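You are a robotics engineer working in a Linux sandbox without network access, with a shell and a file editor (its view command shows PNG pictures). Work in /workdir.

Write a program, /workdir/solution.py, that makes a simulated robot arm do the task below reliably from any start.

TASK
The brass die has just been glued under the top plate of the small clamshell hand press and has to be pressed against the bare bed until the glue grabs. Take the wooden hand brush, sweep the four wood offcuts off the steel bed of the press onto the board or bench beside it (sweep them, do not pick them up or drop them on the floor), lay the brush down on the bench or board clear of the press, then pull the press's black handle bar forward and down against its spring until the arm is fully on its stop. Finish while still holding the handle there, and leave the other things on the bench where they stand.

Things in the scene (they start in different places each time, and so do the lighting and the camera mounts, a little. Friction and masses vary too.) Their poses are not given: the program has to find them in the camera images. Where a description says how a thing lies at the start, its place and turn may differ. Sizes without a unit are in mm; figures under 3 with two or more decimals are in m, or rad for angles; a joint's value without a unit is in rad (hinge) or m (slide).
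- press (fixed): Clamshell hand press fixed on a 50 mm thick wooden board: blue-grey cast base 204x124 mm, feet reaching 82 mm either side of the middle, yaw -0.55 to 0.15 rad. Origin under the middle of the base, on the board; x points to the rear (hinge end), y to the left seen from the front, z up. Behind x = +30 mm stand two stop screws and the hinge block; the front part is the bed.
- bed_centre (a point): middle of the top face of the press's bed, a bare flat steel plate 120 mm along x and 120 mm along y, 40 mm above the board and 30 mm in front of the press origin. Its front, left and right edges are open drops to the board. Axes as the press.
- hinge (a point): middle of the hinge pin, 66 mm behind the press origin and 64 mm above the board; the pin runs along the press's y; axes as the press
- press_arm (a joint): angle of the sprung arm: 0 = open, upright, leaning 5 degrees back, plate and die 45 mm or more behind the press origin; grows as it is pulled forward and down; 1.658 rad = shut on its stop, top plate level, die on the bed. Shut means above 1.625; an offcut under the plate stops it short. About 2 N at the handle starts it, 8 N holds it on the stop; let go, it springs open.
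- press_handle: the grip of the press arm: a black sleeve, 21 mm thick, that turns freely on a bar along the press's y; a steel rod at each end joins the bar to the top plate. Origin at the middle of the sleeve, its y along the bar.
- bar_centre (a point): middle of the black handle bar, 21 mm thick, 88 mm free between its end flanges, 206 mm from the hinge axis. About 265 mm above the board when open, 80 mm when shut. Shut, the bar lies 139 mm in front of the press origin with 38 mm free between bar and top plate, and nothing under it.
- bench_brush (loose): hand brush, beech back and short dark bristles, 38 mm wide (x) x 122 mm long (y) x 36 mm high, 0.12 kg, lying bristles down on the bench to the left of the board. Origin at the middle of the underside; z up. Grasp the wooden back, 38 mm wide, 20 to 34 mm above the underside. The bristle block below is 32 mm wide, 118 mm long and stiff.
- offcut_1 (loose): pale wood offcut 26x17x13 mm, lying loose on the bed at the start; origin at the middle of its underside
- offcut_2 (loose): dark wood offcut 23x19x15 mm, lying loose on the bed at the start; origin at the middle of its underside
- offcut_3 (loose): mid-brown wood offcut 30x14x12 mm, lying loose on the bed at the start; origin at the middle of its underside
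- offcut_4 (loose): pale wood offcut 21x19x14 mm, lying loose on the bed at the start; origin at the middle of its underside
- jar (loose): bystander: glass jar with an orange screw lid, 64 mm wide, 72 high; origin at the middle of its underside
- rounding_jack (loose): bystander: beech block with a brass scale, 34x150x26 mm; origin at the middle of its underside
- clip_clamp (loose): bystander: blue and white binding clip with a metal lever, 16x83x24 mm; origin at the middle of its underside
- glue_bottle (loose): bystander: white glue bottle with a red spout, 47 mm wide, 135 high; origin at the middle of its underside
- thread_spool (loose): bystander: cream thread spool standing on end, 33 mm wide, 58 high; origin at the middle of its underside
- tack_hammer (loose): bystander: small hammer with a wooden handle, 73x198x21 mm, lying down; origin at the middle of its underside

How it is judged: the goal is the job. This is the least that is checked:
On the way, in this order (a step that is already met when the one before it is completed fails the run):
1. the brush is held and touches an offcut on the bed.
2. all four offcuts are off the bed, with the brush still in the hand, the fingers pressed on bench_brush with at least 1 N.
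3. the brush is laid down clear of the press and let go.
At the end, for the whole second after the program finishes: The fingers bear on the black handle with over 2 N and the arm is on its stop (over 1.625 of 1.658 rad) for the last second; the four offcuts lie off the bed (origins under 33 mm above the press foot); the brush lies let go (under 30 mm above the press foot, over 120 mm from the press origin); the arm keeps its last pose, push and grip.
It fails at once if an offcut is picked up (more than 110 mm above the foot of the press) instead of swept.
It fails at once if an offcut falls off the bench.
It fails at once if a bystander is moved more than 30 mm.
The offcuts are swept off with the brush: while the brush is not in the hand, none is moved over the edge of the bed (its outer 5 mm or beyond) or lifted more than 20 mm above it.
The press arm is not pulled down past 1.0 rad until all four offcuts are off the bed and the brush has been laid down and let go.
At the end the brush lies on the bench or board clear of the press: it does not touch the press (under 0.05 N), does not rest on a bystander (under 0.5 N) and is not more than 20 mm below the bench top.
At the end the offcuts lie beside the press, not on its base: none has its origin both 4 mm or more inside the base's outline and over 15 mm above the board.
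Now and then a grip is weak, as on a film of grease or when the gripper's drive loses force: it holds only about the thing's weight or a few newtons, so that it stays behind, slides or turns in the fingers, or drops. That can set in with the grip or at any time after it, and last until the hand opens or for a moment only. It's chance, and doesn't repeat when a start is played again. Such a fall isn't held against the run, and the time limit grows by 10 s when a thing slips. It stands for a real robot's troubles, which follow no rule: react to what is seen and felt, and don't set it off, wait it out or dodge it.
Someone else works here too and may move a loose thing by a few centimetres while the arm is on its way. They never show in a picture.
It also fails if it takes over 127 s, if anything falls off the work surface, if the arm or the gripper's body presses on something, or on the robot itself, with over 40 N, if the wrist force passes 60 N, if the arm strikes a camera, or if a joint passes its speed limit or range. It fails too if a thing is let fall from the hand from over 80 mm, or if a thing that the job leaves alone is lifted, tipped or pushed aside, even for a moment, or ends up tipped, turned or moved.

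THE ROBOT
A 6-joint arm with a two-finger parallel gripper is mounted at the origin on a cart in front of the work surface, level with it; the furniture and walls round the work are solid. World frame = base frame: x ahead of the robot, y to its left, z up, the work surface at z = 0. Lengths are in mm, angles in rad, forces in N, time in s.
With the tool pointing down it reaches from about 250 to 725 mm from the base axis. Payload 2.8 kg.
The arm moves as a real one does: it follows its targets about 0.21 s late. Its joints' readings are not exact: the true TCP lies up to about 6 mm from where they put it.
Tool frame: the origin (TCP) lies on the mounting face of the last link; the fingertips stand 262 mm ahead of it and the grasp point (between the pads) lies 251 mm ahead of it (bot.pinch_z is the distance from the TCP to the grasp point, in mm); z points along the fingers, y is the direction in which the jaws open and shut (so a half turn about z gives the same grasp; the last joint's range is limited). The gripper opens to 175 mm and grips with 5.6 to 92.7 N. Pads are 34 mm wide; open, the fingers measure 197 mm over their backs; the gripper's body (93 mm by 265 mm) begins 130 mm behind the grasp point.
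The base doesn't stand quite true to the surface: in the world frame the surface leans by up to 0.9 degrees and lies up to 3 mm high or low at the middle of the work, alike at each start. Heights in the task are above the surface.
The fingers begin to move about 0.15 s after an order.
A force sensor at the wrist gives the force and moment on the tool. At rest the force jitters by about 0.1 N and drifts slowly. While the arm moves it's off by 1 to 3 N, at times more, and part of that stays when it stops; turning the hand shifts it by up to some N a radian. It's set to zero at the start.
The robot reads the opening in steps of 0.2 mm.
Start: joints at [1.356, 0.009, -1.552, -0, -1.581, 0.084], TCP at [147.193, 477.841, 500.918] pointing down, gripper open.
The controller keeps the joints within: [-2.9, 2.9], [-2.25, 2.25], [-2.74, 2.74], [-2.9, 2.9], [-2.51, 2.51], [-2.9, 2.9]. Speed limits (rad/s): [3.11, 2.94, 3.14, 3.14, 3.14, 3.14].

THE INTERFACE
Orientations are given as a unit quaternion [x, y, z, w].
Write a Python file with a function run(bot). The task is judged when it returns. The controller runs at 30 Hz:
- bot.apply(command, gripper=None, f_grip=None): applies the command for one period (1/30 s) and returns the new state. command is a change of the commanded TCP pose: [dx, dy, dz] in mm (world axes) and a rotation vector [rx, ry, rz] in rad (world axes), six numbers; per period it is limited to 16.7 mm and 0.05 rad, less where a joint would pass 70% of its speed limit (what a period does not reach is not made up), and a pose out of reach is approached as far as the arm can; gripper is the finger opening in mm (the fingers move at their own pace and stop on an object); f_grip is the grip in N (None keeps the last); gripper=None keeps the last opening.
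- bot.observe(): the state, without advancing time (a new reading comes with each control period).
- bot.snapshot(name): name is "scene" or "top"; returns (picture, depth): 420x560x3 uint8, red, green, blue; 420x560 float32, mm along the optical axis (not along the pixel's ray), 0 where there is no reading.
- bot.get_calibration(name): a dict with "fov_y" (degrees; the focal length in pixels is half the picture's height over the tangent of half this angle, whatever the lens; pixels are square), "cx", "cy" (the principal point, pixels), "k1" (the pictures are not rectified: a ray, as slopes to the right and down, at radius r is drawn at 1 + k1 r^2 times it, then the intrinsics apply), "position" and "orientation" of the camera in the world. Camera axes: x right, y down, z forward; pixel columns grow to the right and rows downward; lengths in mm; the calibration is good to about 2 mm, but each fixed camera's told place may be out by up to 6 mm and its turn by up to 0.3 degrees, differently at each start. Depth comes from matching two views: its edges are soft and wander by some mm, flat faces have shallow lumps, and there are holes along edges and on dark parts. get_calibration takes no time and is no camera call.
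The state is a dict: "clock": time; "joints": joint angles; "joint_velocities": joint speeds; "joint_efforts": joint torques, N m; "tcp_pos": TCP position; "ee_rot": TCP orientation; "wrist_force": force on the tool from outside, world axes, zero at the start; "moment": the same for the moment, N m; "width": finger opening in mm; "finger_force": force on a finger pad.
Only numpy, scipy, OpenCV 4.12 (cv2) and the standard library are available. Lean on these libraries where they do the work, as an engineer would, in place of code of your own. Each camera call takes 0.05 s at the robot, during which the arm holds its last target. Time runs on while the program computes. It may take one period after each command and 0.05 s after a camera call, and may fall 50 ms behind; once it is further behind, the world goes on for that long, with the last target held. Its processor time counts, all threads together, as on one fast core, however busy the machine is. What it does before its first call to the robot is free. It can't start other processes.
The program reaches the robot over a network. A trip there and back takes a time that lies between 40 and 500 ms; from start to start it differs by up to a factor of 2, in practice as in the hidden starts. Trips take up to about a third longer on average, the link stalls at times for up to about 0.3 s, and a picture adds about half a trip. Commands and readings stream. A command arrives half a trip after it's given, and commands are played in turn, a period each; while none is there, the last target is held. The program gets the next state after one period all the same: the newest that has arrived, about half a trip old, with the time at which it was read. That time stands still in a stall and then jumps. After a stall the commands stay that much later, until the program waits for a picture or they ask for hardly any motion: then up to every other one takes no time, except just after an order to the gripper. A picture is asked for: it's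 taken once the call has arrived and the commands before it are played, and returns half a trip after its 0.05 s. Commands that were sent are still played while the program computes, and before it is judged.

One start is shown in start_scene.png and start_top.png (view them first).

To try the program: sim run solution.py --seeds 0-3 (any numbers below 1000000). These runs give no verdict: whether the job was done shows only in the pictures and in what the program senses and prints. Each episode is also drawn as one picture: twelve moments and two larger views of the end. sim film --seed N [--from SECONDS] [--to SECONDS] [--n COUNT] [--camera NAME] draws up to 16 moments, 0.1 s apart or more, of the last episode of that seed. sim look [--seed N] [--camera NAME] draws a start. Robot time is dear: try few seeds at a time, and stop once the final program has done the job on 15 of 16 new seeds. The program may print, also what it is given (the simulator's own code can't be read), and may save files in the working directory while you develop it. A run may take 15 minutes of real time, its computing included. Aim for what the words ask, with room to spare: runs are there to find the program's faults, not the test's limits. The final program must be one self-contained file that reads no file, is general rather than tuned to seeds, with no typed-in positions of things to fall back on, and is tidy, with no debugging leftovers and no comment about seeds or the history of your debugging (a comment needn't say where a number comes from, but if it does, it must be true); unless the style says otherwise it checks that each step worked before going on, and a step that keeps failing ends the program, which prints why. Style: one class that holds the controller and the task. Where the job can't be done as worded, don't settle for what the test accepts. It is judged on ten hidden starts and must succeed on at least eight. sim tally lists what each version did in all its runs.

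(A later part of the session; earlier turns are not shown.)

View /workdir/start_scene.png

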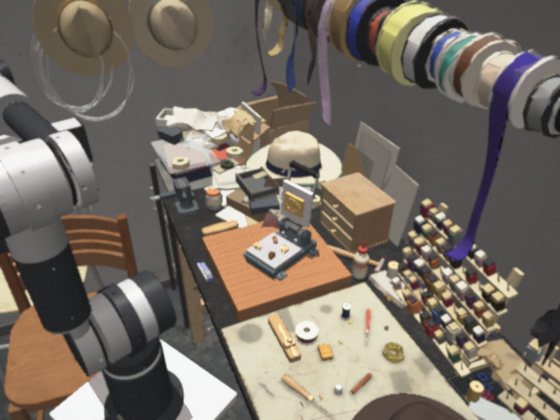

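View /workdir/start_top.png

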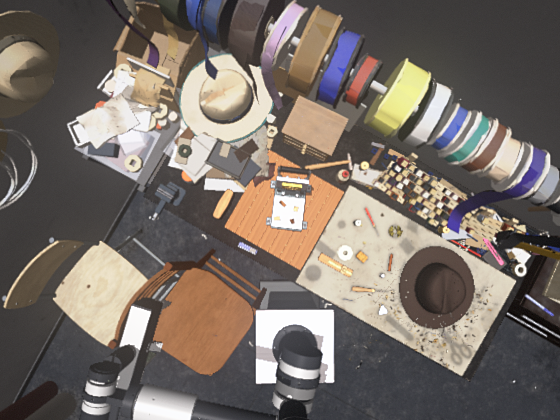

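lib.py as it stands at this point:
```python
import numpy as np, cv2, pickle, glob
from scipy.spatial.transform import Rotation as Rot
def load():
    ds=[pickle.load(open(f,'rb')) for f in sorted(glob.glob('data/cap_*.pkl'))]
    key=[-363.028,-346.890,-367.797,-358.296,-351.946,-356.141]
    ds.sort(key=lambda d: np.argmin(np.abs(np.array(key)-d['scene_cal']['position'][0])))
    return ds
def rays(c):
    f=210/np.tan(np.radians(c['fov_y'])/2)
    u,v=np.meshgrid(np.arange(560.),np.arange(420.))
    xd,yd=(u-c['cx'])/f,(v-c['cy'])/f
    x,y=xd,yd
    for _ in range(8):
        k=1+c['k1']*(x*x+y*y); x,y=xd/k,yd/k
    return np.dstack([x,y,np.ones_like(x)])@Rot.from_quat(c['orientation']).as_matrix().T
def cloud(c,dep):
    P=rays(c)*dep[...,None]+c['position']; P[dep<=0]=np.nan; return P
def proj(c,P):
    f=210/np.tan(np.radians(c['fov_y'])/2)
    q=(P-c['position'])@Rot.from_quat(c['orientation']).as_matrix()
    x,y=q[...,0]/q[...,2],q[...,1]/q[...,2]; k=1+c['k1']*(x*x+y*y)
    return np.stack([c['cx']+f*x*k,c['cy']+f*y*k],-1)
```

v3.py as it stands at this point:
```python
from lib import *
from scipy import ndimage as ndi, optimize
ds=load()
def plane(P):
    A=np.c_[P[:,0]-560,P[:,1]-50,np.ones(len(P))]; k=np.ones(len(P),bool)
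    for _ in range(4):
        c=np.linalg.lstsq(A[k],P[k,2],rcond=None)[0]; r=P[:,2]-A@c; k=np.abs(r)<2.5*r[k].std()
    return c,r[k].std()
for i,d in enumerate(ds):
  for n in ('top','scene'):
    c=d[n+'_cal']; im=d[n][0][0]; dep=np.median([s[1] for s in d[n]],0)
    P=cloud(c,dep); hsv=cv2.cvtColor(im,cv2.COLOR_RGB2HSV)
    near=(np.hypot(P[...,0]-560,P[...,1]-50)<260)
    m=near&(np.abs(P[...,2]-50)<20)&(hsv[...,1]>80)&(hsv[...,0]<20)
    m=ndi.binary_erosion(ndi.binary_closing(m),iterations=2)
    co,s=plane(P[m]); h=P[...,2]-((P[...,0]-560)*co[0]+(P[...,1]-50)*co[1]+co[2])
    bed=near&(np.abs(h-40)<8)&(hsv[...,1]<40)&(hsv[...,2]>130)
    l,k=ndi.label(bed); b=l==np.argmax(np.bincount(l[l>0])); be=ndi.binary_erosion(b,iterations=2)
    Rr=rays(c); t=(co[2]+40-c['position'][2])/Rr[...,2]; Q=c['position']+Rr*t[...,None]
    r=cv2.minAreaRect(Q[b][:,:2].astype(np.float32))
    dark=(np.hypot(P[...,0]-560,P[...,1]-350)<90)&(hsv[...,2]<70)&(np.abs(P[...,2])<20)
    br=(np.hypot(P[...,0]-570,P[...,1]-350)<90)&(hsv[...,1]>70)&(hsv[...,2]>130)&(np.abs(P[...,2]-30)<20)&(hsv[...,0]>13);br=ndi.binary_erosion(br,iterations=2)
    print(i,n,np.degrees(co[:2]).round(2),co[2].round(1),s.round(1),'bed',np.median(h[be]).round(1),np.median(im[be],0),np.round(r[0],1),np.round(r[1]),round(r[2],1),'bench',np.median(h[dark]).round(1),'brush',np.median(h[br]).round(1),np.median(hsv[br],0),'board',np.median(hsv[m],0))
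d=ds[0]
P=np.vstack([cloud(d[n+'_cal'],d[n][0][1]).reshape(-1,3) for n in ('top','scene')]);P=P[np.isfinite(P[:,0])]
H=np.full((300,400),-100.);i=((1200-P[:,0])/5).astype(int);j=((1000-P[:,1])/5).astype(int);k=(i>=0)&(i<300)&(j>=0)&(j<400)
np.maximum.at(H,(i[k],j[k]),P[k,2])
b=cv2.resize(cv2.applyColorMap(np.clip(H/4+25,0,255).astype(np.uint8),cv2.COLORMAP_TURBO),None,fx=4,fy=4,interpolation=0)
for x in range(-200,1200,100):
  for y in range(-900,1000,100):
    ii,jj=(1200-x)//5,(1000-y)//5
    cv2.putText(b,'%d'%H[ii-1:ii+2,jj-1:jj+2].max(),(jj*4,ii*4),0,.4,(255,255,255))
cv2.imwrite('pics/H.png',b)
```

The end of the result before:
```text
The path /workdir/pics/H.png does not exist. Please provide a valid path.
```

```bash
cd /workdir; sed -i 's/iterations=2)$/iterations=2)/; s/co,s=plane(P\[m\])/m\&=np.isfinite(P[...,0]);co,s=plane(P[m])/; s/np.median(h/np.nanmedian(h/g' v3.py; python3 v3.py
```

View /workdir/pics/H.png

```text
0 top [ 0.58 -0.09] 50.0 2.5 bed 39.4 [251. 250. 250.] [520.   77.8] [116. 146.] 50.2 bench -50.1 brush -16.2 [ 17.  112.  237.5] board [ 13. 138. 232.]
0 scene [0.8  0.17] 55.6 2.2 bed 41.1 [218. 217. 216.] [507.5  72.1] [125. 142.] 50.7 bench -48.8 brush -13.7 [ 16. 102. 214.] board [ 12. 123. 206.]
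1 top [0.69 0.03] 42.5 2.5 bed 39.4 [236. 233. 227.] [559.5  16.3] [116. 131.] 88.9 bench -50.2 brush -16.8 [ 17. 119. 239.] board [ 12. 149. 228.]
1 scene [1.01 0.36] 52.4 2.4 bed 38.6 [204. 202. 192.] [556.2   4.6] [121. 127.] 88.1 bench -51.5 brush -20.5 [ 15. 113. 215.] board [ 12. 137. 201.]
2 top [0.91 0.21] 58.3 2.6 bed 40.5 [241. 236. 234.] [606.6  42.6] [117. 145.] 52.7 bench -52.0 brush -18.3 [ 17. 115. 239.] board [ 13. 144. 227.]
2 scene [ 0.49 -0.21] 51.3 2.5 bed 39.8 [216. 214. 210.] [590.7  52.6] [130. 123.] 52.9 bench -46.8 brush -10.7 [ 15. 107. 215.] board [ 13.  130.  200.5]
3 top [ 0.27 -0.42] 55.0 2.5 bed 40.2 [252. 249. 251.] [513.4   3.4] [116. 144.] 75.2 bench -50.3 brush -13.8 [ 16. 109. 240.] board [ 13. 137. 229.]
3 scene [ 1.02 -0.45] 44.0 2.2 bed 39.0 [213. 206. 207.] [508.8  12.7] [122. 126.] 72.8 bench -50.0 brush -15.8 [ 16. 102. 220.] board [ 13. 126. 193.]
4 top [ 0.49 -0.12] 41.9 2.6 bed 40.3 [253. 253. 254.] [583.6 112. ] [121. 143.] 57.1 bench -49.7 brush -14.8 [ 21. 101. 252.] board [ 17. 122. 252.]
4 scene [ 0.62 -0.05] 52.0 2.3 bed 40.4 [231. 224. 226.] [574.  111.3] [128. 127.] 54.6 bench -48.6 brush -15.2 [ 17.  103.5 229. ] board [ 14. 123. 233.]
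5 top [ 0.51 -0.07] 49.3 2.4 bed 38.9 [253. 253. 254.] [488.9  86.1] [116. 142.] 61.6 bench -49.9 brush -15.1 [ 21. 101. 252.] board [ 15. 138. 248.]
5 scene [ 0.35 -0.14] 49.9 2.3 bed 40.5 [240. 233. 234.] [479.3  88. ] [123. 126.] 62.0 bench -49.2 brush -15.0 [ 19.  98. 240.] board [ 14. 131. 229.]
```

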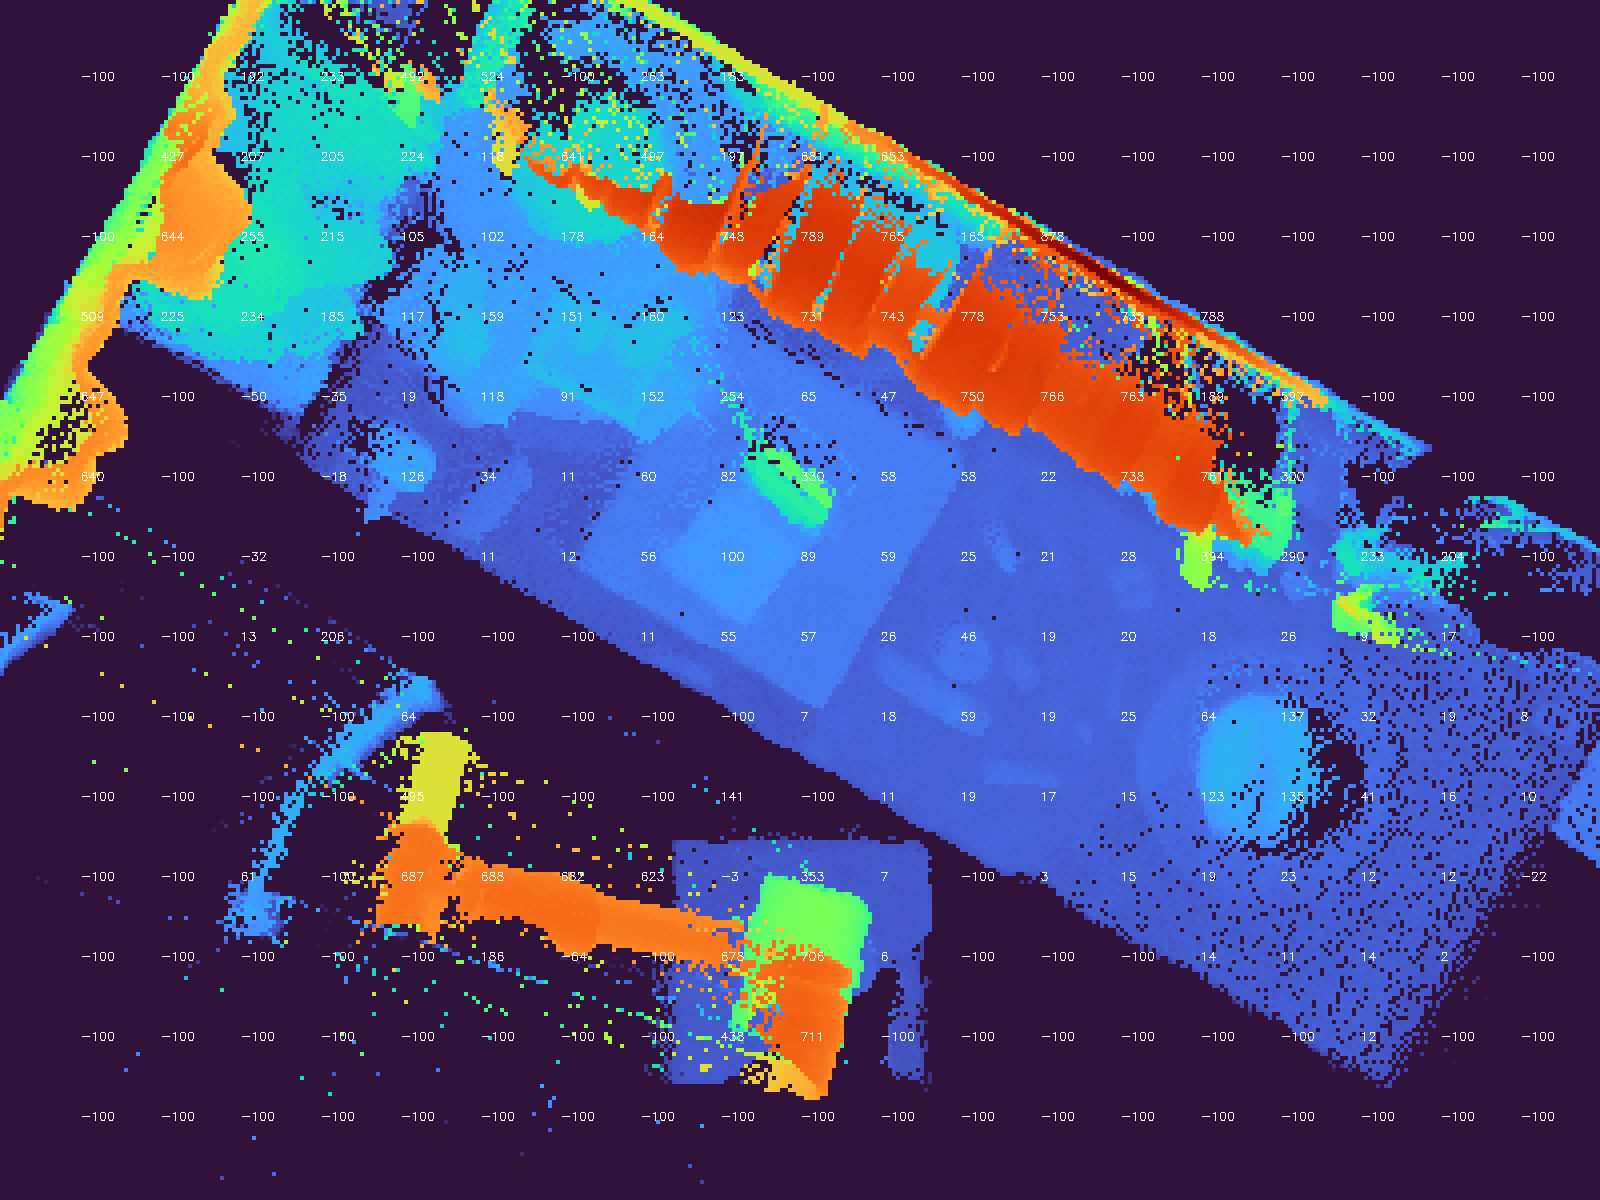

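```bash
cd /workdir; cat > exp.py <<'E'
import numpy as np, pickle
from scipy.spatial.transform import Rotation as Rot
def run(bot):
    s=bot.observe(); log=[]; pics=[]
    R=Rot.from_quat(s['ee_rot']); p=s['tcp_pos'].copy(); L=bot.pinch_z
    def step(pn,Rn,tag,**k):
        nonlocal p,R,s
        s=bot.apply(np.r_[pn-p,(Rn*R.inv()).as_rotvec()],**k); p,R=pn,Rn; log.append((tag,p.copy(),R.as_quat(),s))
    def ori(psi,yaw=0,tilt=0): return Rot.from_euler('z',yaw)*Rot.from_euler('y',-tilt)*Rot.from_euler('z',psi)*Rot.from_euler('x',np.pi)
    def move(g,Rn,T,tag,**k):
        g0=p+R.apply([0,0,L]); R0=R; rv=(Rn*R0.inv()).as_rotvec(); n=int(T*30)
        for i in range(1,n+1):
            t=i/n; a=t*t*(3-2*t); Ri=Rot.from_rotvec(rv*a)*R0
            step(g0+(np.array(g)-g0)*a-Ri.apply([0,0,L]),Ri,tag,**k)
    def wait(T,tag,**k):
        for i in range(int(T*30)): step(p,R,tag,**k)
    def snap(): pics.append((s,{n:(bot.snapshot(n),bot.get_calibration(n)) for n in('scene','top')}))
    move([580,410,160],ori(-.3),2.5,'far',gripper=80);wait(1,'farw');snap()
    move([440,0,200],ori(-.5),2.5,'m');move([440,0,85],ori(-.5),1,'m');wait(1,'w');snap()
    wait(1.5,'close',gripper=0,f_grip=20);snap()
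    f0=s['wrist_force'].copy()
    while s['wrist_force'][2]-f0[2]<2 and p[2]>295: step(p-[0,0,.2],R,'down')
    wait(1.5,'touch')
    move([440,0,120],ori(-.5),1,'m',gripper=60)
    move([400,0,330],ori(np.pi/2,-.6,.7),3,'m');wait(1,'tilt');snap()
    move([380,100,200],ori(np.pi/2,-.6,.2),2,'m');wait(1,'tilt2');snap()
    pickle.dump((log,pics),open('data/exp.pkl','wb'))
E
sim run exp.py --seeds 4; cat > v4.py <<'E'
from lib import *
np.set_printoptions(precision=2,suppress=True,linewidth=200)
log,pics=pickle.load(open('data/exp.pkl','rb'))
for i,(t,p,q,s) in enumerate(log):
    if (i%10==0 or (t in('touch',) and i%2==0) or (t=='close' and i%3==0) or t=='down' and i%3==0): print(i,t,round(s['clock'],2),p,s['tcp_pos']-p,s['wrist_force'],s['moment'],round(s['width'],1),round(s['finger_force'],1),s['joints'])
o=[]
for s,d in pics:
    g=s['tcp_pos']+Rot.from_quat(s['ee_rot']).apply([0,0,150]);r=[]
    for n in d:
        (im,dep),c=d[n];u,v=proj(c,g).astype(int);w=70
        r.append(cv2.resize(im[v-w:v+w,u-w:u+w,::-1],None,fx=3,fy=3,interpolation=cv2.INTER_CUBIC))
    o.append(np.vstack(r))
cv2.imwrite('pics/g.png',np.hstack(o))
E
python3 v4.py
```

View /workdir/pics/g.png

```text
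seed 4: ran (30.69 s, 0.06 s of it while the program computed)
  peaks (forces smoothed over 0.04 s; joint_speed as a share of its limit): {'wrist_N': 44.16, 'joint_speed': 0.19}
seed 4 drawn, picture: /workdir/pics/film_7_4.png
1 run
0 far 0.0 [147.4  477.79 500.26] [-0.23  0.04  0.05] [0. 0. 0.] [ 0.   -0.    0.01] 174.9 0.0 [ 1.36  0.01 -1.55  0.   -1.58  0.08]
10 far 0.24 [172.39 473.87 495.1 ] [-25.22   3.95   5.2 ] [-0.03  0.03  0.02] [ 0.   -0.01  0.  ] 174.9 0.0 [ 1.36  0.01 -1.55  0.   -1.58  0.08]
20 far 0.57 [230.01 464.84 483.2 ] [-77.22  11.5   16.75] [-1.08  0.22 -0.2 ] [0.01 0.07 0.01] 124.8 0.0 [ 1.34  0.01 -1.55  0.   -1.58  0.09]
30 far 0.82 [307.94 452.63 467.11] [-128.59   20.09   26.98] [ 0.16 -0.11  1.14] [0.02 0.05 0.01] 80.8 0.0 [ 1.29  0.02 -1.55  0.   -1.57  0.14]
40 far 1.23 [393.86 439.16 449.36] [-138.16   22.03   29.2 ] [0.07 0.46 0.06] [ 0.04  0.03 -0.01] 80.0 0.0 [ 1.14  0.09 -1.52  0.   -1.54  0.27]
50 far 1.57 [475.44 426.37 432.51] [-136.51   21.87   29.01] [-0.15  1.06  0.18] [ 0.05  0.   -0.  ] 80.0 0.0 [ 1.    0.19 -1.44  0.   -1.51  0.42]
60 far 1.88 [540.4  416.2  419.08] [-122.6    19.54   26.17] [0.93 2.43 0.4 ] [ 0.07 -0.01 -0.01] 80.0 0.0 [ 0.88  0.31 -1.33  0.   -1.5   0.59]
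70 far 2.23 [576.44 410.56 411.64] [-77.94  12.67  16.6 ] [ 0.77  3.29 -0.38] [ 0.1  -0.05 -0.03] 80.0 0.0 [ 0.77  0.47 -1.17  0.   -1.5   0.77]
80 farw 2.52 [580.  410.  410.9] [-31.94   5.05   6.88] [0.85 3.07 0.16] [ 0.09 -0.06 -0.03] 80.0 0.0 [ 0.71  0.57 -1.04  0.   -1.52  0.89]
90 farw 2.89 [580.  410.  410.9] [-2.26  0.18  0.43] [1.25 3.73 0.21] [ 0.09 -0.07 -0.04] 80.0 0.0 [ 0.68  0.65 -0.95  0.   -1.54  0.97]
100 farw 3.23 [580.  410.  410.9] [-0.43  0.26  1.05] [0.84 3.41 0.04] [ 0.09 -0.01 -0.04] 80.0 0.0 [ 0.67  0.65 -0.94 -0.   -1.55  0.97]
110 m 4.7 [577.46 402.55 411.63] [ 2.57  7.47 -0.12] [1.27 3.46 0.27] [ 0.1  -0.02 -0.03] 80.0 0.0 [ 0.67  0.65 -0.94 -0.   -1.55  0.97]
120 m 4.94 [563.6  361.98 415.58] [16.42 48.03 -4.08] [1.24 3.52 0.29] [ 0.11 -0.03 -0.03] 80.0 0.0 [ 0.67  0.65 -0.94 -0.   -1.55  0.97]
130 m 5.37 [541.19 296.34 421.99] [32.26 94.14 -9.48] [0.32 4.52 0.16] [ 0.17 -0.06 -0.03] 80.0 0.0 [ 0.66  0.6  -1.02 -0.   -1.53  0.97]
140 m 5.7 [514.2  217.29 429.7 ] [ 42.62 123.61 -11.51] [1.65 3.52 0.9 ] [ 0.15 -0.04 -0.04] 80.0 0.0 [ 0.61  0.47 -1.18 -0.   -1.49  0.95]
150 m 6.02 [486.61 136.49 437.58] [ 47.58 137.44 -12.32] [1.39 3.79 0.58] [ 0.14 -0.04 -0.04] 80.0 0.0 [ 0.54  0.31 -1.37 -0.   -1.46  0.91]
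160 m 6.37 [462.4   65.61 444.5 ] [ 43.1  124.05 -10.75] [ 0.55  3.86 -0.15] [ 0.1  -0.02 -0.05] 80.0 0.0 [ 0.44  0.13 -1.56 -0.   -1.45  0.84]
170 m 6.64 [445.56  16.3  449.31] [ 38.32 108.46  -9.19] [1.33 3.35 0.15] [ 0.08 -0.03 -0.05] 80.0 0.0 [ 0.34  0.01 -1.67 -0.   -1.45  0.78]
180 m 7.04 [440.     0.   450.53] [17.45 48.43 -3.18] [1.22 3.31 0.18] [ 0.07 -0.   -0.04] 80.0 0.0 [ 0.2  -0.1  -1.77 -0.   -1.47  0.67]
190 m 7.37 [440.     0.   415.85] [ 3.77  9.8  34.93] [1.38 3.03 0.02] [ 0.05 -0.02 -0.05] 80.0 0.0 [ 0.12 -0.15 -1.8  -0.   -1.48  0.61]
200 m 7.69 [440.     0.   360.74] [-0.12  0.8  83.52] [1.55 3.83 1.17] [ 0.11 -0.04 -0.03] 80.0 0.0 [ 0.1  -0.16 -1.82 -0.   -1.48  0.6 ]
210 w 8.03 [440.    0.  335.9] [-0.1   0.2  65.59] [1.33 3.87 0.41] [ 0.11 -0.03 -0.04] 80.0 0.0 [ 0.1  -0.14 -1.9  -0.   -1.38  0.6 ]
220 w 8.37 [440.    0.  335.9] [-0.19  0.12 15.4 ] [ 0.95  4.11 -0.82] [ 0.12 -0.04 -0.04] 80.0 0.0 [ 0.1  -0.1  -1.97 -0.   -1.28  0.6 ]
230 w 8.67 [440.    0.  335.9] [0.09 0.01 2.11] [ 1.59  3.46 -0.06] [ 0.1  -0.04 -0.04] 80.0 0.0 [ 0.1  -0.09 -1.98 -0.   -1.25  0.6 ]
240 close 10.01 [440.    0.  335.9] [ 0.03 -0.02  0.63] [1.4  3.39 0.34] [ 0.1  -0.04 -0.04] 80.0 0.0 [ 0.1  -0.09 -1.99 -0.   -1.25  0.6 ]
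243 close 10.1 [440.    0.  335.9] [ 0.03 -0.02  0.63] [1.4  3.45 0.25] [ 0.11 -0.03 -0.03] 80.0 0.0 [ 0.1  -0.09 -1.99 -0.   -1.25  0.6 ]
246 close 10.19 [440.    0.  335.9] [ 0.03 -0.02  0.62] [1.3  3.39 0.21] [ 0.1  -0.02 -0.03] 80.0 0.0 [ 0.1  -0.09 -1.99 -0.   -1.25  0.6 ]
249 close 10.29 [440.    0.  335.9] [ 0.03 -0.02  0.63] [1.22 3.45 0.3 ] [ 0.1  -0.03 -0.04] 80.0 0.0 [ 0.1  -0.09 -1.99 -0.   -1.25  0.6 ]
250 close 10.33 [440.    0.  335.9] [ 0.03 -0.02  0.62] [1.14 3.31 0.31] [ 0.1  -0.01 -0.03] 80.0 0.0 [ 0.1  -0.09 -1.99 -0.   -1.25  0.6 ]
252 close 10.4 [440.    0.  335.9] [ 0.03 -0.02  0.63] [1.35 3.56 0.29] [ 0.1  -0.04 -0.04] 80.0 0.0 [ 0.1  -0.09 -1.99 -0.   -1.25  0.6 ]
255 close 10.48 [440.    0.  335.9] [ 0.03 -0.02  0.62] [1.35 3.36 0.26] [ 0.09 -0.02 -0.04] 68.0 0.0 [ 0.1  -0.09 -1.99 -0.   -1.25  0.6 ]
258 close 10.61 [440.    0.  335.9] [ 0.02 -0.02  0.62] [1.37 3.47 0.33] [ 0.11 -0.02 -0.03] 38.2 0.0 [ 0.1  -0.09 -1.99 -0.   -1.25  0.6 ]
260 close 10.68 [440.    0.  335.9] [ 0.03 -0.02  0.63] [1.45 3.33 0.21] [ 0.11 -0.03 -0.04] 21.4 0.0 [ 0.1  -0.09 -1.99 -0.   -1.25  0.6 ]
261 close 10.7 [440.    0.  335.9] [ 0.03 -0.02  0.63] [1.32 3.44 0.28] [ 0.1  -0.02 -0.04] 15.1 0.0 [ 0.1  -0.09 -1.99 -0.   -1.25  0.6 ]
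264 close 10.8 [440.    0.  335.9] [ 0.03 -0.02  0.63] [1.33 3.33 0.3 ] [ 0.1  -0.02 -0.05] 1.9 0.0 [ 0.1  -0.09 -1.99 -0.   -1.25  0.6 ]
267 close 10.89 [440.    0.  335.9] [ 0.02 -0.02  0.62] [1.26 3.41 0.39] [ 0.1  -0.03 -0.04] 0.5 0.0 [ 0.1  -0.09 -1.99 -0.   -1.25  0.6 ]
270 close 11.01 [440.    0.  335.9] [ 0.02 -0.02  0.62] [1.23 3.5  0.28] [ 0.1  -0.02 -0.03] 0.5 0.0 [ 0.1  -0.09 -1.99 -0.   -1.25  0.6 ]
273 close 11.11 [440.    0.  335.9] [ 0.03 -0.02  0.63] [1.28 3.4  0.23] [ 0.1  -0.02 -0.04] 0.5 0.0 [ 0.1  -0.09 -1.99 -0.   -1.25  0.6 ]
276 close 11.21 [440.    0.  335.9] [ 0.02 -0.02  0.62] [1.3  3.48 0.25] [ 0.11 -0.02 -0.03] 0.5 0.0 [ 0.1  -0.09 -1.99 -0.   -1.25  0.6 ]
279 close 11.31 [440.    0.  335.9] [ 0.03 -0.02  0.63] [1.39 3.45 0.2 ] [ 0.11 -0.02 -0.04] 0.5 0.0 [ 0.1  -0.09 -1.99 -0.   -1.25  0.6 ]
280 close 11.32 [440.    0.  335.9] [ 0.03 -0.02  0.63] [1.3  3.47 0.21] [ 0.11 -0.02 -0.05] 0.5 0.0 [ 0.1  -0.09 -1.99 -0.   -1.25  0.6 ]
282 close 11.38 [440.    0.  335.9] [ 0.03 -0.02  0.62] [1.22 3.53 0.36] [ 0.11 -0.02 -0.04] 0.5 0.0 [ 0.1  -0.09 -1.99 -0.   -1.25  0.6 ]
285 down 12.45 [440.    0.  335.7] [ 0.03 -0.02  0.82] [1.28 3.51 0.25] [ 0.1  -0.03 -0.05] 0.5 0.0 [ 0.1  -0.09 -1.99 -0.   -1.25  0.6 ]
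288 down 12.55 [440.    0.  335.1] [ 0.03 -0.02  1.43] [1.39 3.54 0.25] [ 0.09 -0.03 -0.04] 0.5 0.0 [ 0.1  -0.09 -1.99 -0.   -1.25  0.6 ]
290 down 12.64 [440.    0.  334.7] [ 0.03 -0.02  1.82] [1.23 3.56 0.28] [ 0.1  -0.02 -0.03] 0.5 0.0 [ 0.1  -0.09 -1.99 -0.   -1.25  0.6 ]
291 down 12.68 [440.    0.  334.5] [ 0.03 -0.02  2.03] [1.37 3.57 0.29] [ 0.11 -0.03 -0.03] 0.5 0.0 [ 0.1  -0.09 -1.99 -0.   -1.25  0.6 ]
294 down 12.78 [440.    0.  333.9] [ 0.02 -0.02  2.62] [1.32 3.59 0.28] [ 0.11 -0.03 -0.04] 0.5 0.0 [ 0.1  -0.09 -1.99 -0.   -1.25  0.6 ]
297 down 12.88 [440.    0.  333.3] [ 0.03 -0.02  3.21] [1.47 3.63 0.47] [ 0.11 -0.04 -0.04] 0.5 0.0 [ 0.1  -0.09 -1.99 -0.   -1.24  0.6 ]
300 down 12.95 [440.    0.  332.7] [ 0.05 -0.02  3.57] [1.23 3.48 0.45] [ 0.1  -0.03 -0.04] 0.5 0.0 [ 0.1  -0.09 -1.99 -0.   -1.24  0.6 ]
303 down 13.05 [440.    0.  332.1] [ 0.02 -0.02  3.59] [1.1  3.72 0.43] [ 0.11 -0.03 -0.04] 0.5 0.0 [ 0.1  -0.09 -1.99 -0.   -1.24  0.6 ]
306 down 13.15 [440.    0.  331.5] [ 0.02 -0.02  3.68] [1.23 3.75 0.23] [ 0.12 -0.02 -0.04] 0.5 0.0 [ 0.1  -0.09 -1.99 -0.   -1.24  0.6 ]
309 down 13.23 [440.    0.  330.9] [ 0.02 -0.02  3.87] [1.29 3.94 0.39] [ 0.11 -0.03 -0.03] 0.5 0.0 [ 0.1  -0.09 -1.99 -0.   -1.24  0.6 ]
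310 down 13.27 [440.    0.  330.7] [ 0.03 -0.02  3.9 ] [1.3  3.92 0.64] [ 0.11 -0.03 -0.04] 0.5 0.0 [ 0.1  -0.09 -1.99 -0.   -1.24  0.6 ]
312 down 13.34 [440.    0.  330.3] [ 0.02 -0.02  3.89] [1.13 4.02 0.57] [ 0.12 -0.02 -0.05] 0.5 0.0 [ 0.1  -0.09 -1.99 -0.   -1.24  0.6 ]
315 down 13.43 [440.    0.  329.7] [ 0.02 -0.02  4.02] [1.45 4.13 0.26] [ 0.12 -0.03 -0.05] 0.5 0.0 [ 0.1  -0.09 -1.99 -0.   -1.24  0.6 ]
318 down 13.48 [440.    0.  329.1] [ 0.02 -0.02  4.28] [1.26 3.88 0.15] [ 0.11 -0.03 -0.03] 0.5 0.0 [ 0.1  -0.09 -1.99 -0.   -1.24  0.6 ]
320 down 13.62 [440.    0.  328.7] [ 0.02 -0.01  3.84] [1.32 3.91 0.07] [ 0.1  -0.03 -0.05] 0.5 0.0 [ 0.1  -0.09 -1.99 -0.   -1.24  0.6 ]
321 down 13.66 [440.    0.  328.5] [0.02 0.02 3.84] [1.22 4.07 0.31] [ 0.14 -0.03 -0.05] 0.5 0.0 [ 0.1  -0.09 -1.99 -0.   -1.24  0.6 ]
324 down 13.78 [440.    0.  327.9] [0.02 0.03 3.68] [1.22 3.84 0.11] [ 0.11 -0.04 -0.03] 0.5 0.0 [ 0.1  -0.08 -1.99 -0.   -1.23  0.6 ]
327 down 13.88 [440.    0.  327.3] [0.01 0.03 3.68] [1.35 3.88 0.04] [ 0.11 -0.03 -0.04] 0.5 0.0 [ 0.1  -0.08 -1.99 -0.   -1.23  0.6 ]
330 down 13.97 [440.    0.  326.7] [0.02 0.03 3.74] [1.42 3.96 0.18] [ 0.1  -0.03 -0.03] 0.5 0.0 [ 0.1  -0.08 -1.99 -0.   -1.23  0.6 ]
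333 down 14.08 [440.    0.  326.1] [0.01 0.03 3.68] [1.64 3.86 0.24] [ 0.11 -0.02 -0.04] 0.5 0.0 [ 0.1  -0.08 -1.99 -0.   -1.23  0.6 ]
336 down 14.17 [440.    0.  325.5] [0.01 0.03 3.78] [1.58 3.65 0.15] [ 0.11 -0.03 -0.05] 0.5 0.0 [ 0.1  -0.08 -1.99 -0.   -1.23  0.6 ]
339 down 14.27 [440.    0.  324.9] [0.01 0.03 3.78] [ 1.45  3.97 -0.05] [ 0.12 -0.03 -0.04] 0.5 0.0 [ 0.1  -0.08 -1.99 -0.   -1.23  0.6 ]
340 down 14.29 [440.    0.  324.7] [0.01 0.03 3.83] [ 1.28  3.69 -0.24] [ 0.11 -0.03 -0.03] 0.5 0.0 [ 0.1  -0.08 -1.99 -0.   -1.23  0.6 ]
342 down 14.36 [440.    0.  324.3] [0.01 0.03 3.83] [1.23 3.75 0.1 ] [ 0.11 -0.03 -0.04] 0.5 0.0 [ 0.1  -0.08 -2.   -0.   -1.23  0.6 ]
345 down 14.47 [440.    0.  323.7] [0.01 0.03 3.73] [1.42 3.67 0.34] [ 0.12 -0.05 -0.05] 0.5 0.0 [ 0.1  -0.08 -2.   -0.   -1.23  0.6 ]
348 down 14.58 [440.    0.  323.1] [0.01 0.03 3.68] [1.42 3.75 0.43] [ 0.11 -0.04 -0.05] 0.5 0.0 [ 0.1  -0.08 -2.   -0.   -1.22  0.6 ]
350 down 14.65 [440.    0.  322.7] [0.01 0.03 3.69] [1.38 3.89 0.35] [ 0.12 -0.03 -0.04] 0.5 0.0 [ 0.1  -0.08 -2.   -0.   -1.22  0.6 ]
351 down 14.67 [440.    0.  322.5] [0.01 0.03 3.79] [1.45 3.98 0.23] [ 0.14 -0.03 -0.03] 0.5 0.0 [ 0.1  -0.08 -2.   -0.   -1.22  0.6 ]
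354 down 14.76 [440.    0.  321.9] [0.01 0.03 3.84] [1.42 3.49 0.24] [ 0.12 -0.02 -0.04] 0.5 0.0 [ 0.1  -0.08 -2.   -0.   -1.22  0.6 ]
357 down 14.85 [440.    0.  321.3] [0.01 0.03 3.9 ] [1.31 3.47 0.22] [ 0.11 -0.02 -0.03] 0.5 0.0 [ 0.1  -0.08 -2.   -0.   -1.22  0.6 ]
360 down 14.96 [440.    0.  320.7] [0.01 0.03 3.89] [1.38 3.42 0.04] [ 0.1  -0.03 -0.03] 0.5 0.0 [ 0.1  -0.08 -2.   -0.   -1.22  0.6 ]
363 down 15.04 [440.    0.  320.1] [0.02 0.03 4.02] [1.4  3.25 0.13] [ 0.11 -0.03 -0.03] 0.5 0.0 [ 0.1  -0.08 -2.   -0.   -1.22  0.6 ]
366 down 15.13 [440.    0.  319.5] [0.01 0.03 4.08] [ 1.62  3.4  -0.1 ] [ 0.1  -0.04 -0.04] 0.5 0.0 [ 0.1  -0.08 -2.   -0.   -1.22  0.6 ]
369 down 15.2 [440.    0.  318.9] [0.01 0.03 4.28] [1.49 3.34 0.1 ] [ 0.1  -0.04 -0.03] 0.5 0.0 [ 0.1  -0.08 -2.   -0.   -1.22  0.6 ]
370 down 15.23 [440.    0.  318.7] [0.01 0.03 4.28] [1.48 3.47 0.08] [ 0.11 -0.04 -0.04] 0.5 0.0 [ 0.1  -0.08 -2.   -0.   -1.22  0.6 ]
372 down 15.38 [440.    0.  318.3] [0.01 0.03 3.78] [1.44 3.73 0.32] [ 0.11 -0.03 -0.04] 0.5 0.0 [ 0.1  -0.07 -2.   -0.   -1.21  0.6 ]
375 down 15.47 [440.    0.  317.7] [0.01 0.03 3.83] [1.25 3.8  0.14] [ 0.13 -0.03 -0.04] 0.5 0.0 [ 0.1  -0.07 -2.   -0.   -1.21  0.6 ]
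378 down 15.57 [440.    0.  317.1] [0.01 0.03 3.83] [1.33 3.62 0.16] [ 0.12 -0.04 -0.03] 0.5 0.0 [ 0.1  -0.07 -2.   -0.   -1.21  0.6 ]
380 down 15.64 [440.    0.  316.7] [0.01 0.03 3.84] [1.44 3.65 0.43] [ 0.1  -0.03 -0.03] 0.5 0.0 [ 0.1  -0.07 -2.   -0.   -1.21  0.6 ]
381 down 15.67 [440.    0.  316.5] [0.01 0.03 3.89] [1.48 3.58 0.15] [ 0.1  -0.04 -0.04] 0.5 0.0 [ 0.1  -0.07 -2.   -0.   -1.21  0.6 ]
384 down 15.77 [440.    0.  315.9] [0.01 0.03 3.92] [1.16 3.65 0.25] [ 0.11 -0.02 -0.03] 0.5 0.0 [ 0.1  -0.07 -2.   -0.   -1.21  0.6 ]
387 down 15.87 [440.    0.  315.3] [0.01 0.03 4.01] [1.26 3.47 0.49] [ 0.11 -0.03 -0.04] 0.5 0.0 [ 0.1  -0.07 -2.01 -0.   -1.21  0.6 ]
390 down 15.97 [440.    0.  314.7] [0.01 0.03 4.06] [1.09 3.81 0.02] [ 0.12 -0.03 -0.05] 0.5 0.0 [ 0.1  -0.07 -2.01 -0.   -1.21  0.6 ]
393 down 16.03 [440.    0.  314.1] [0.01 0.03 4.27] [1.2  3.55 0.13] [ 0.1  -0.03 -0.04] 0.5 0.0 [ 0.1  -0.07 -2.01 -0.   -1.2   0.6 ]
396 down 16.12 [440.    0.  313.5] [0.01 0.03 4.33] [ 1.21  3.77 -0.15] [ 0.11 -0.03 -0.04] 0.5 0.0 [ 0.1  -0.07 -2.01 -0.   -1.2   0.6 ]
399 down 16.18 [440.    0.  312.9] [0.01 0.03 4.58] [0.78 3.77 0.04] [ 0.12 -0.03 -0.04] 0.5 0.0 [ 0.1  -0.07 -2.01 -0.   -1.2   0.6 ]
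400 down 16.22 [440.    0.  312.7] [0.01 0.03 4.58] [ 0.9   3.71 -0.13] [ 0.11 -0.02 -0.03] 0.5 0.0 [ 0.1  -0.07 -2.01 -0.   -1.2   0.6 ]
402 down 16.35 [440.    0.  312.3] [0.01 0.03 4.18] [ 0.86  3.37 -0.09] [ 0.1  -0.02 -0.03] 0.5 0.0 [ 0.1  -0.07 -2.01 -0.   -1.2   0.6 ]
405 down 16.45 [440.    0.  311.7] [0.01 0.03 4.18] [1.12 3.69 0.23] [ 0.11 -0.01 -0.05] 0.5 0.0 [ 0.1  -0.07 -2.01 -0.   -1.2   0.6 ]
408 down 16.55 [440.    0.  311.1] [0.01 0.03 4.19] [1.25 3.56 0.13] [ 0.11 -0.02 -0.04] 0.5 0.0 [ 0.1  -0.07 -2.01 -0.   -1.2   0.6 ]
410 down 16.62 [440.    0.  310.7] [0.01 0.03 4.19] [ 1.54  3.65 -0.06] [ 0.11 -0.02 -0.04] 0.5 0.0 [ 0.1  -0.07 -2.01 -0.   -1.2   0.6 ]
411 down 16.65 [440.    0.  310.5] [0.01 0.03 4.18] [ 1.52  3.82 -0.04] [ 0.12 -0.02 -0.05] 0.5 0.0 [ 0.1  -0.07 -2.01 -0.   -1.2   0.6 ]
414 down 16.77 [440.    0.  309.9] [0.01 0.03 4.08] [1.56 3.75 0.08] [ 0.12 -0.03 -0.04] 0.5 0.0 [ 0.1  -0.07 -2.01 -0.   -1.2   0.6 ]
417 down 16.87 [440.    0.  309.3] [0.01 0.03 4.09] [1.19 3.65 0.06] [ 0.11 -0.04 -0.04] 0.5 0.0 [ 0.1  -0.07 -2.01 -0.   -1.19  0.6 ]
420 down 16.98 [440.    0.  308.7] [0.01 0.03 4.04] [1.05 3.44 0.15] [ 0.1  -0.02 -0.04] 0.5 0.0 [ 0.1  -0.06 -2.01 -0.   -1.19  0.6 ]
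423 down 17.06 [440.    0.  308.1] [0.01 0.03 4.14] [1.09 3.76 0.08] [ 0.11 -0.02 -0.04] 0.5 0.0 [ 0.1  -0.06 -2.01 -0.   -1.19  0.6 ]
426 down 17.17 [440.    0.  307.5] [0.01 0.03 4.08] [0.92 3.74 0.33] [ 0.11 -0.02 -0.05] 0.5 0.0 [ 0.1  -0.06 -2.01 -0.   -1.19  0.6 ]
429 down 17.27 [440.    0.  306.9] [0.01 0.03 4.09] [1.07 3.43 0.05] [ 0.11 -0.02 -0.05] 0.5 0.0 [ 0.1  -0.06 -2.01 -0.   -1.19  0.6 ]
430 down 17.28 [440.    0.  306.7] [0.01 0.03 4.18] [1.18 3.68 0.29] [ 0.11 -0.03 -0.02] 0.5 0.0 [ 0.1  -0.06 -2.01 -0.   -1.19  0.6 ]
432 down 17.35 [440.    0.  306.3] [0.01 0.03 4.19] [1.26 3.86 0.3 ] [ 0.11 -0.03 -0.04] 0.5 0.0 [ 0.1  -0.06 -2.01 -0.   -1.19  0.6 ]
435 down 17.48 [440.    0.  305.7] [0.01 0.03 4.04] [1.62 3.67 0.07] [ 0.12 -0.04 -0.05] 0.5 0.0 [ 0.1  -0.06 -2.02 -0.   -1.19  0.6 ]
438 down 17.57 [440.    0.  305.1] [0.01 0.03 4.08] [1.38 3.96 0.2 ] [ 0.12 -0.03 -0.04] 0.5 0.0 [ 0.1  -0.06 -2.02 -0.   -1.18  0.6 ]
440 down 17.63 [440.    0.  304.7] [0.01 0.03 4.08] [1.42 3.67 0.13] [ 0.12 -0.03 -0.05] 0.5 0.0 [ 0.1  -0.06 -2.02 -0.   -1.18  0.6 ]
441 down 17.66 [440.    0.  304.5] [0.02 0.03 4.22] [0.25 4.31 6.82] [ 0.19  0.28 -0.05] 0.5 3.2 [ 0.1  -0.06 -2.02 -0.   -1.18  0.6 ]
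442 touch 17.69 [440.    0.  304.5] [0.03 0.03 4.2 ] [-0.08  4.53  9.66] [ 0.24  0.3  -0.03] 0.5 4.8 [ 0.1  -0.06 -2.02 -0.   -1.18  0.6 ]
444 touch 17.76 [440.    0.  304.5] [0.04 0.03 4.19] [-1.21  4.6  11.84] [ 0.25  0.6  -0.05] 0.5 5.9 [ 0.1  -0.06 -2.02 -0.   -1.18  0.6 ]
446 touch 17.85 [440.    0.  304.5] [0.06 0.03 4.16] [-2.93  5.15 18.55] [ 0.34  0.98 -0.05] 0.5 9.2 [ 0.1  -0.06 -2.02 -0.   -1.18  0.6 ]
448 touch 17.91 [440.    0.  304.5] [0.07 0.04 4.15] [-4.21  5.43 22.58] [ 0.4   1.3  -0.06] 0.5 11.2 [ 0.1  -0.06 -2.02 -0.   -1.18  0.6 ]
450 touch 17.98 [440.    0.  304.5] [0.09 0.04 4.13] [-5.56  5.66 27.16] [ 0.46  1.65 -0.05] 0.5 13.6 [ 0.1  -0.06 -2.02 -0.   -1.18  0.6 ]
452 touch 18.02 [440.    0.  304.5] [0.1  0.04 4.12] [-6.82  5.72 30.98] [ 0.5   1.97 -0.06] 0.5 15.5 [ 0.1  -0.06 -2.02 -0.   -1.18  0.6 ]
454 touch 18.08 [440.    0.  304.5] [0.11 0.04 4.11] [-7.53  6.09 34.77] [ 0.55  2.15 -0.05] 0.5 17.3 [ 0.1  -0.06 -2.02 -0.   -1.18  0.6 ]
456 touch 18.18 [440.    0.  304.5] [0.13 0.04 4.09] [-9.05  6.26 39.73] [ 0.63  2.51 -0.05] 0.5 19.8 [ 0.1  -0.06 -2.02 -0.   -1.18  0.6 ]
458 touch 18.25 [440.    0.  304.5] [0.13 0.04 4.09] [-9.61  6.35 40.99] [ 0.64  2.67 -0.06] 0.5 20.5 [ 0.1  -0.06 -2.02 -0.   -1.18  0.6 ]
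460 touch 18.28 [440.    0.  304.5] [0.13 0.04 4.09] [-9.53  6.42 41.25] [ 0.65  2.68 -0.07] 0.5 20.7 [ 0.1  -0.06 -2.02 -0.   -1.18  0.6 ]
462 touch 18.35 [440.    0.  304.5] [0.13 0.04 4.08] [-9.64  6.4  41.82] [ 0.67  2.7  -0.05] 0.5 20.9 [ 0.1  -0.06 -2.02 -0.   -1.18  0.6 ]
464 touch 18.39 [440.    0.  304.5] [0.14 0.04 4.09] [-9.7   6.42 42.03] [ 0.66  2.71 -0.06] 0.5 21.0 [ 0.1  -0.06 -2.02 -0.   -1.18  0.6 ]
466 touch 18.43 [440.    0.  304.5] [0.14 0.04 4.08] [-10.32   6.48  42.55] [ 0.66  2.88 -0.08] 0.5 21.3 [ 0.1  -0.06 -2.02 -0.   -1.18  0.6 ]
468 touch 18.49 [440.    0.  304.5] [0.14 0.04 4.08] [-10.38   6.34  42.53] [ 0.66  2.89 -0.06] 0.5 21.3 [ 0.1  -0.06 -2.02 -0.   -1.18  0.6 ]
470 touch 18.64 [440.    0.  304.5] [0.14 0.04 4.08] [-10.32   6.34  42.55] [ 0.66  2.89 -0.07] 0.5 21.3 [ 0.1  -0.06 -2.02 -0.   -1.18  0.6 ]
472 touch 18.71 [440.    0.  304.5] [0.14 0.04 4.09] [-10.29   6.39  42.57] [ 0.64  2.88 -0.06] 0.5 21.3 [ 0.1  -0.06 -2.02 -0.   -1.18  0.6 ]
474 touch 18.77 [440.    0.  304.5] [0.14 0.04 4.09] [-10.37   6.4   42.68] [ 0.65  2.88 -0.06] 0.5 21.3 [ 0.1  -0.06 -2.02 -0.   -1.18  0.6 ]
476 touch 18.82 [440.    0.  304.5] [0.13 0.04 4.08] [-10.41   6.47  42.71] [ 0.67  2.89 -0.06] 0.5 21.3 [ 0.1  -0.06 -2.02 -0.   -1.18  0.6 ]
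478 touch 18.88 [440.    0.  304.5] [0.14 0.04 4.08] [-10.44   6.44  42.67] [ 0.65  2.89 -0.07] 0.5 21.3 [ 0.1  -0.06 -2.02 -0.   -1.18  0.6 ]
480 touch 18.96 [440.    0.  304.5] [0.14 0.04 4.08] [-10.39   6.34  42.49] [ 0.65  2.89 -0.06] 0.5 21.3 [ 0.1  -0.06 -2.02 -0.   -1.18  0.6 ]
482 touch 19.04 [440.    0.  304.5] [0.13 0.04 4.08] [-10.37   6.39  42.73] [ 0.64  2.88 -0.06] 0.5 21.3 [ 0.1  -0.06 -2.02 -0.   -1.18  0.6 ]
484 touch 19.11 [440.    0.  304.5] [0.14 0.04 4.09] [-10.38   6.37  42.57] [ 0.66  2.88 -0.06] 0.5 21.3 [ 0.1  -0.06 -2.02 -0.   -1.18  0.6 ]
486 touch 19.18 [440.    0.  304.5] [0.14 0.05 4.08] [-10.41   6.42  42.61] [ 0.66  2.89 -0.06] 0.5 21.3 [ 0.1  -0.06 -2.02 -0.   -1.18  0.6 ]
490 m 19.27 [440.     0.   307.73] [0.14 0.04 0.86] [-10.39   6.28  42.67] [ 0.66  2.88 -0.06] 0.5 21.3 [ 0.1  -0.06 -2.02 -0.   -1.18  0.6 ]
500 m 19.64 [440.     0.   334.38] [  0.2    0.05 -25.79] [-5.32  6.76 38.32] [ 0.77  1.55 -0.04] 2.0 19.1 [ 0.1  -0.06 -2.02 -0.   -1.18  0.6 ]
510 m 19.93 [440.     0.   363.99] [ -0.81   0.29 -50.34] [ 1.06  4.2  -0.96] [ 0.14  0.02 -0.04] 58.0 0.0 [ 0.1  -0.07 -2.01  0.   -1.2   0.6 ]
520 m 20.3 [439.51   1.07 372.11] [  0.66  -0.98 -22.44] [1.33 3.06 0.52] [ 0.1  -0.03 -0.04] 60.1 0.0 [ 0.1  -0.1  -1.97 -0.   -1.27  0.6 ]
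530 m 20.63 [433.94  11.99 384.25] [  6.13 -12.01 -14.97] [1.06 3.68 0.28] [ 0.13 -0.03 -0.04] 60.1 0.0 [ 0.1  -0.12 -1.94 -0.   -1.32  0.6 ]
540 m 20.96 [421.23  31.34 405.49] [ 16.65 -27.36 -28.1 ] [ 1.03  3.84 -0.23] [ 0.15 -0.01 -0.04] 60.1 0.0 [ 0.11 -0.13 -1.94 -0.02 -1.33  0.58]
550 m 21.31 [400.31  54.03 430.8 ] [ 29.71 -35.   -37.78] [ 1.49  3.86 -0.37] [ 0.26  0.02 -0.03] 60.1 0.0 [ 0.17 -0.17 -1.95 -0.08 -1.35  0.54]
560 m 21.62 [371.99  74.48 456.09] [ 44.58 -37.38 -43.72] [ 0.22  3.25 -0.81] [ 0.41  0.1  -0.03] 60.1 0.0 [ 0.24 -0.23 -1.97 -0.16 -1.38  0.48]
570 m 21.93 [339.69  88.32 478.83] [ 55.43 -29.87 -42.36] [-0.1   3.3   0.31] [ 0.58  0.23 -0.  ] 60.1 0.0 [ 0.34 -0.31 -2.   -0.27 -1.41  0.38]
580 m 22.31 [308.57  94.16 497.75] [ 53.34 -14.44 -33.43] [ 0.76  2.91 -1.86] [ 0.75  0.47 -0.  ] 60.1 0.0 [ 0.47 -0.43 -2.06 -0.4  -1.45  0.24]
590 m 22.63 [283.76  93.96 512.  ] [ 46.62  -3.15 -26.5 ] [-0.24  2.34 -0.68] [0.81 0.69 0.01] 60.1 0.0 [ 0.58 -0.54 -2.12 -0.5  -1.49  0.11]
600 m 22.97 [269.18  91.81 520.39] [ 31.58   2.83 -17.2 ] [-0.39  1.42 -1.45] [0.82 0.89 0.  ] 60.1 0.0 [ 0.67 -0.65 -2.17 -0.59 -1.52 -0.04]
610 tilt 23.3 [266.6   91.27 521.9 ] [12.06  2.27 -6.05] [-0.87  1.67 -1.14] [ 0.79  1.04 -0.  ] 60.1 0.0 [ 0.74 -0.74 -2.21 -0.65 -1.54 -0.16]
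620 tilt 23.62 [266.6   91.27 521.9 ] [ 1.72  0.43 -0.28] [-0.69  1.06 -1.73] [0.79 1.11 0.  ] 60.1 0.0 [ 0.77 -0.79 -2.23 -0.68 -1.55 -0.22]
630 tilt 23.97 [266.6   91.27 521.9 ] [0.23 0.04 0.45] [-0.66  1.13 -1.24] [0.78 1.12 0.01] 60.1 0.0 [ 0.78 -0.79 -2.23 -0.68 -1.55 -0.23]
640 m 25.32 [267.35  91.85 521.27] [-0.75 -0.56  1.24] [-0.76  1.13 -1.35] [0.78 1.13 0.01] 60.1 0.0 [ 0.78 -0.79 -2.23 -0.68 -1.55 -0.23]
650 m 25.66 [275.07  97.37 514.65] [-8.46 -6.09  7.86] [-0.8   1.12 -1.21] [0.78 1.11 0.  ] 60.1 0.0 [ 0.78 -0.79 -2.23 -0.68 -1.55 -0.23]
660 m 25.98 [289.35 106.08 501.48] [-19.35 -11.68  17.19] [-0.64  1.3  -0.7 ] [0.76 1.07 0.02] 60.1 0.0 [ 0.76 -0.77 -2.22 -0.65 -1.54 -0.24]
670 m 26.32 [307.32 115.15 483.14] [-26.38 -14.04  26.68] [-1.23  0.92 -1.13] [0.67 0.94 0.  ] 60.1 0.0 [ 0.73 -0.72 -2.19 -0.57 -1.52 -0.26]
680 m 26.66 [324.75 122.66 463.39] [-27.61 -12.55  30.81] [-0.24  1.22 -1.32] [0.55 0.8  0.  ] 60.1 0.0 [ 0.67 -0.64 -2.15 -0.45 -1.49 -0.3 ]
690 m 26.98 [336.58 127.29 448.82] [-21.8   -8.95  26.53] [-0.48  1.72 -0.04] [0.44 0.59 0.01] 60.1 0.0 [ 0.62 -0.56 -2.12 -0.33 -1.47 -0.34]
700 tilt2 27.32 [338.86 128.15 445.9 ] [-8.59 -3.42 11.3 ] [ 0.13  1.32 -0.72] [0.32 0.43 0.02] 60.1 0.0 [ 0.57 -0.49 -2.09 -0.24 -1.44 -0.38]
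710 tilt2 27.63 [338.86 128.15 445.9 ] [-1.1  -0.46  1.98] [-0.45  0.68 -0.47] [ 0.29  0.36 -0.01] 60.1 0.0 [ 0.55 -0.45 -2.07 -0.19 -1.44 -0.4 ]
720 tilt2 27.99 [338.86 128.15 445.9 ] [-0.15  0.03  0.84] [-0.54  0.68 -0.21] [ 0.25  0.36 -0.01] 60.1 0.0 [ 0.55 -0.44 -2.07 -0.18 -1.43 -0.41]
```

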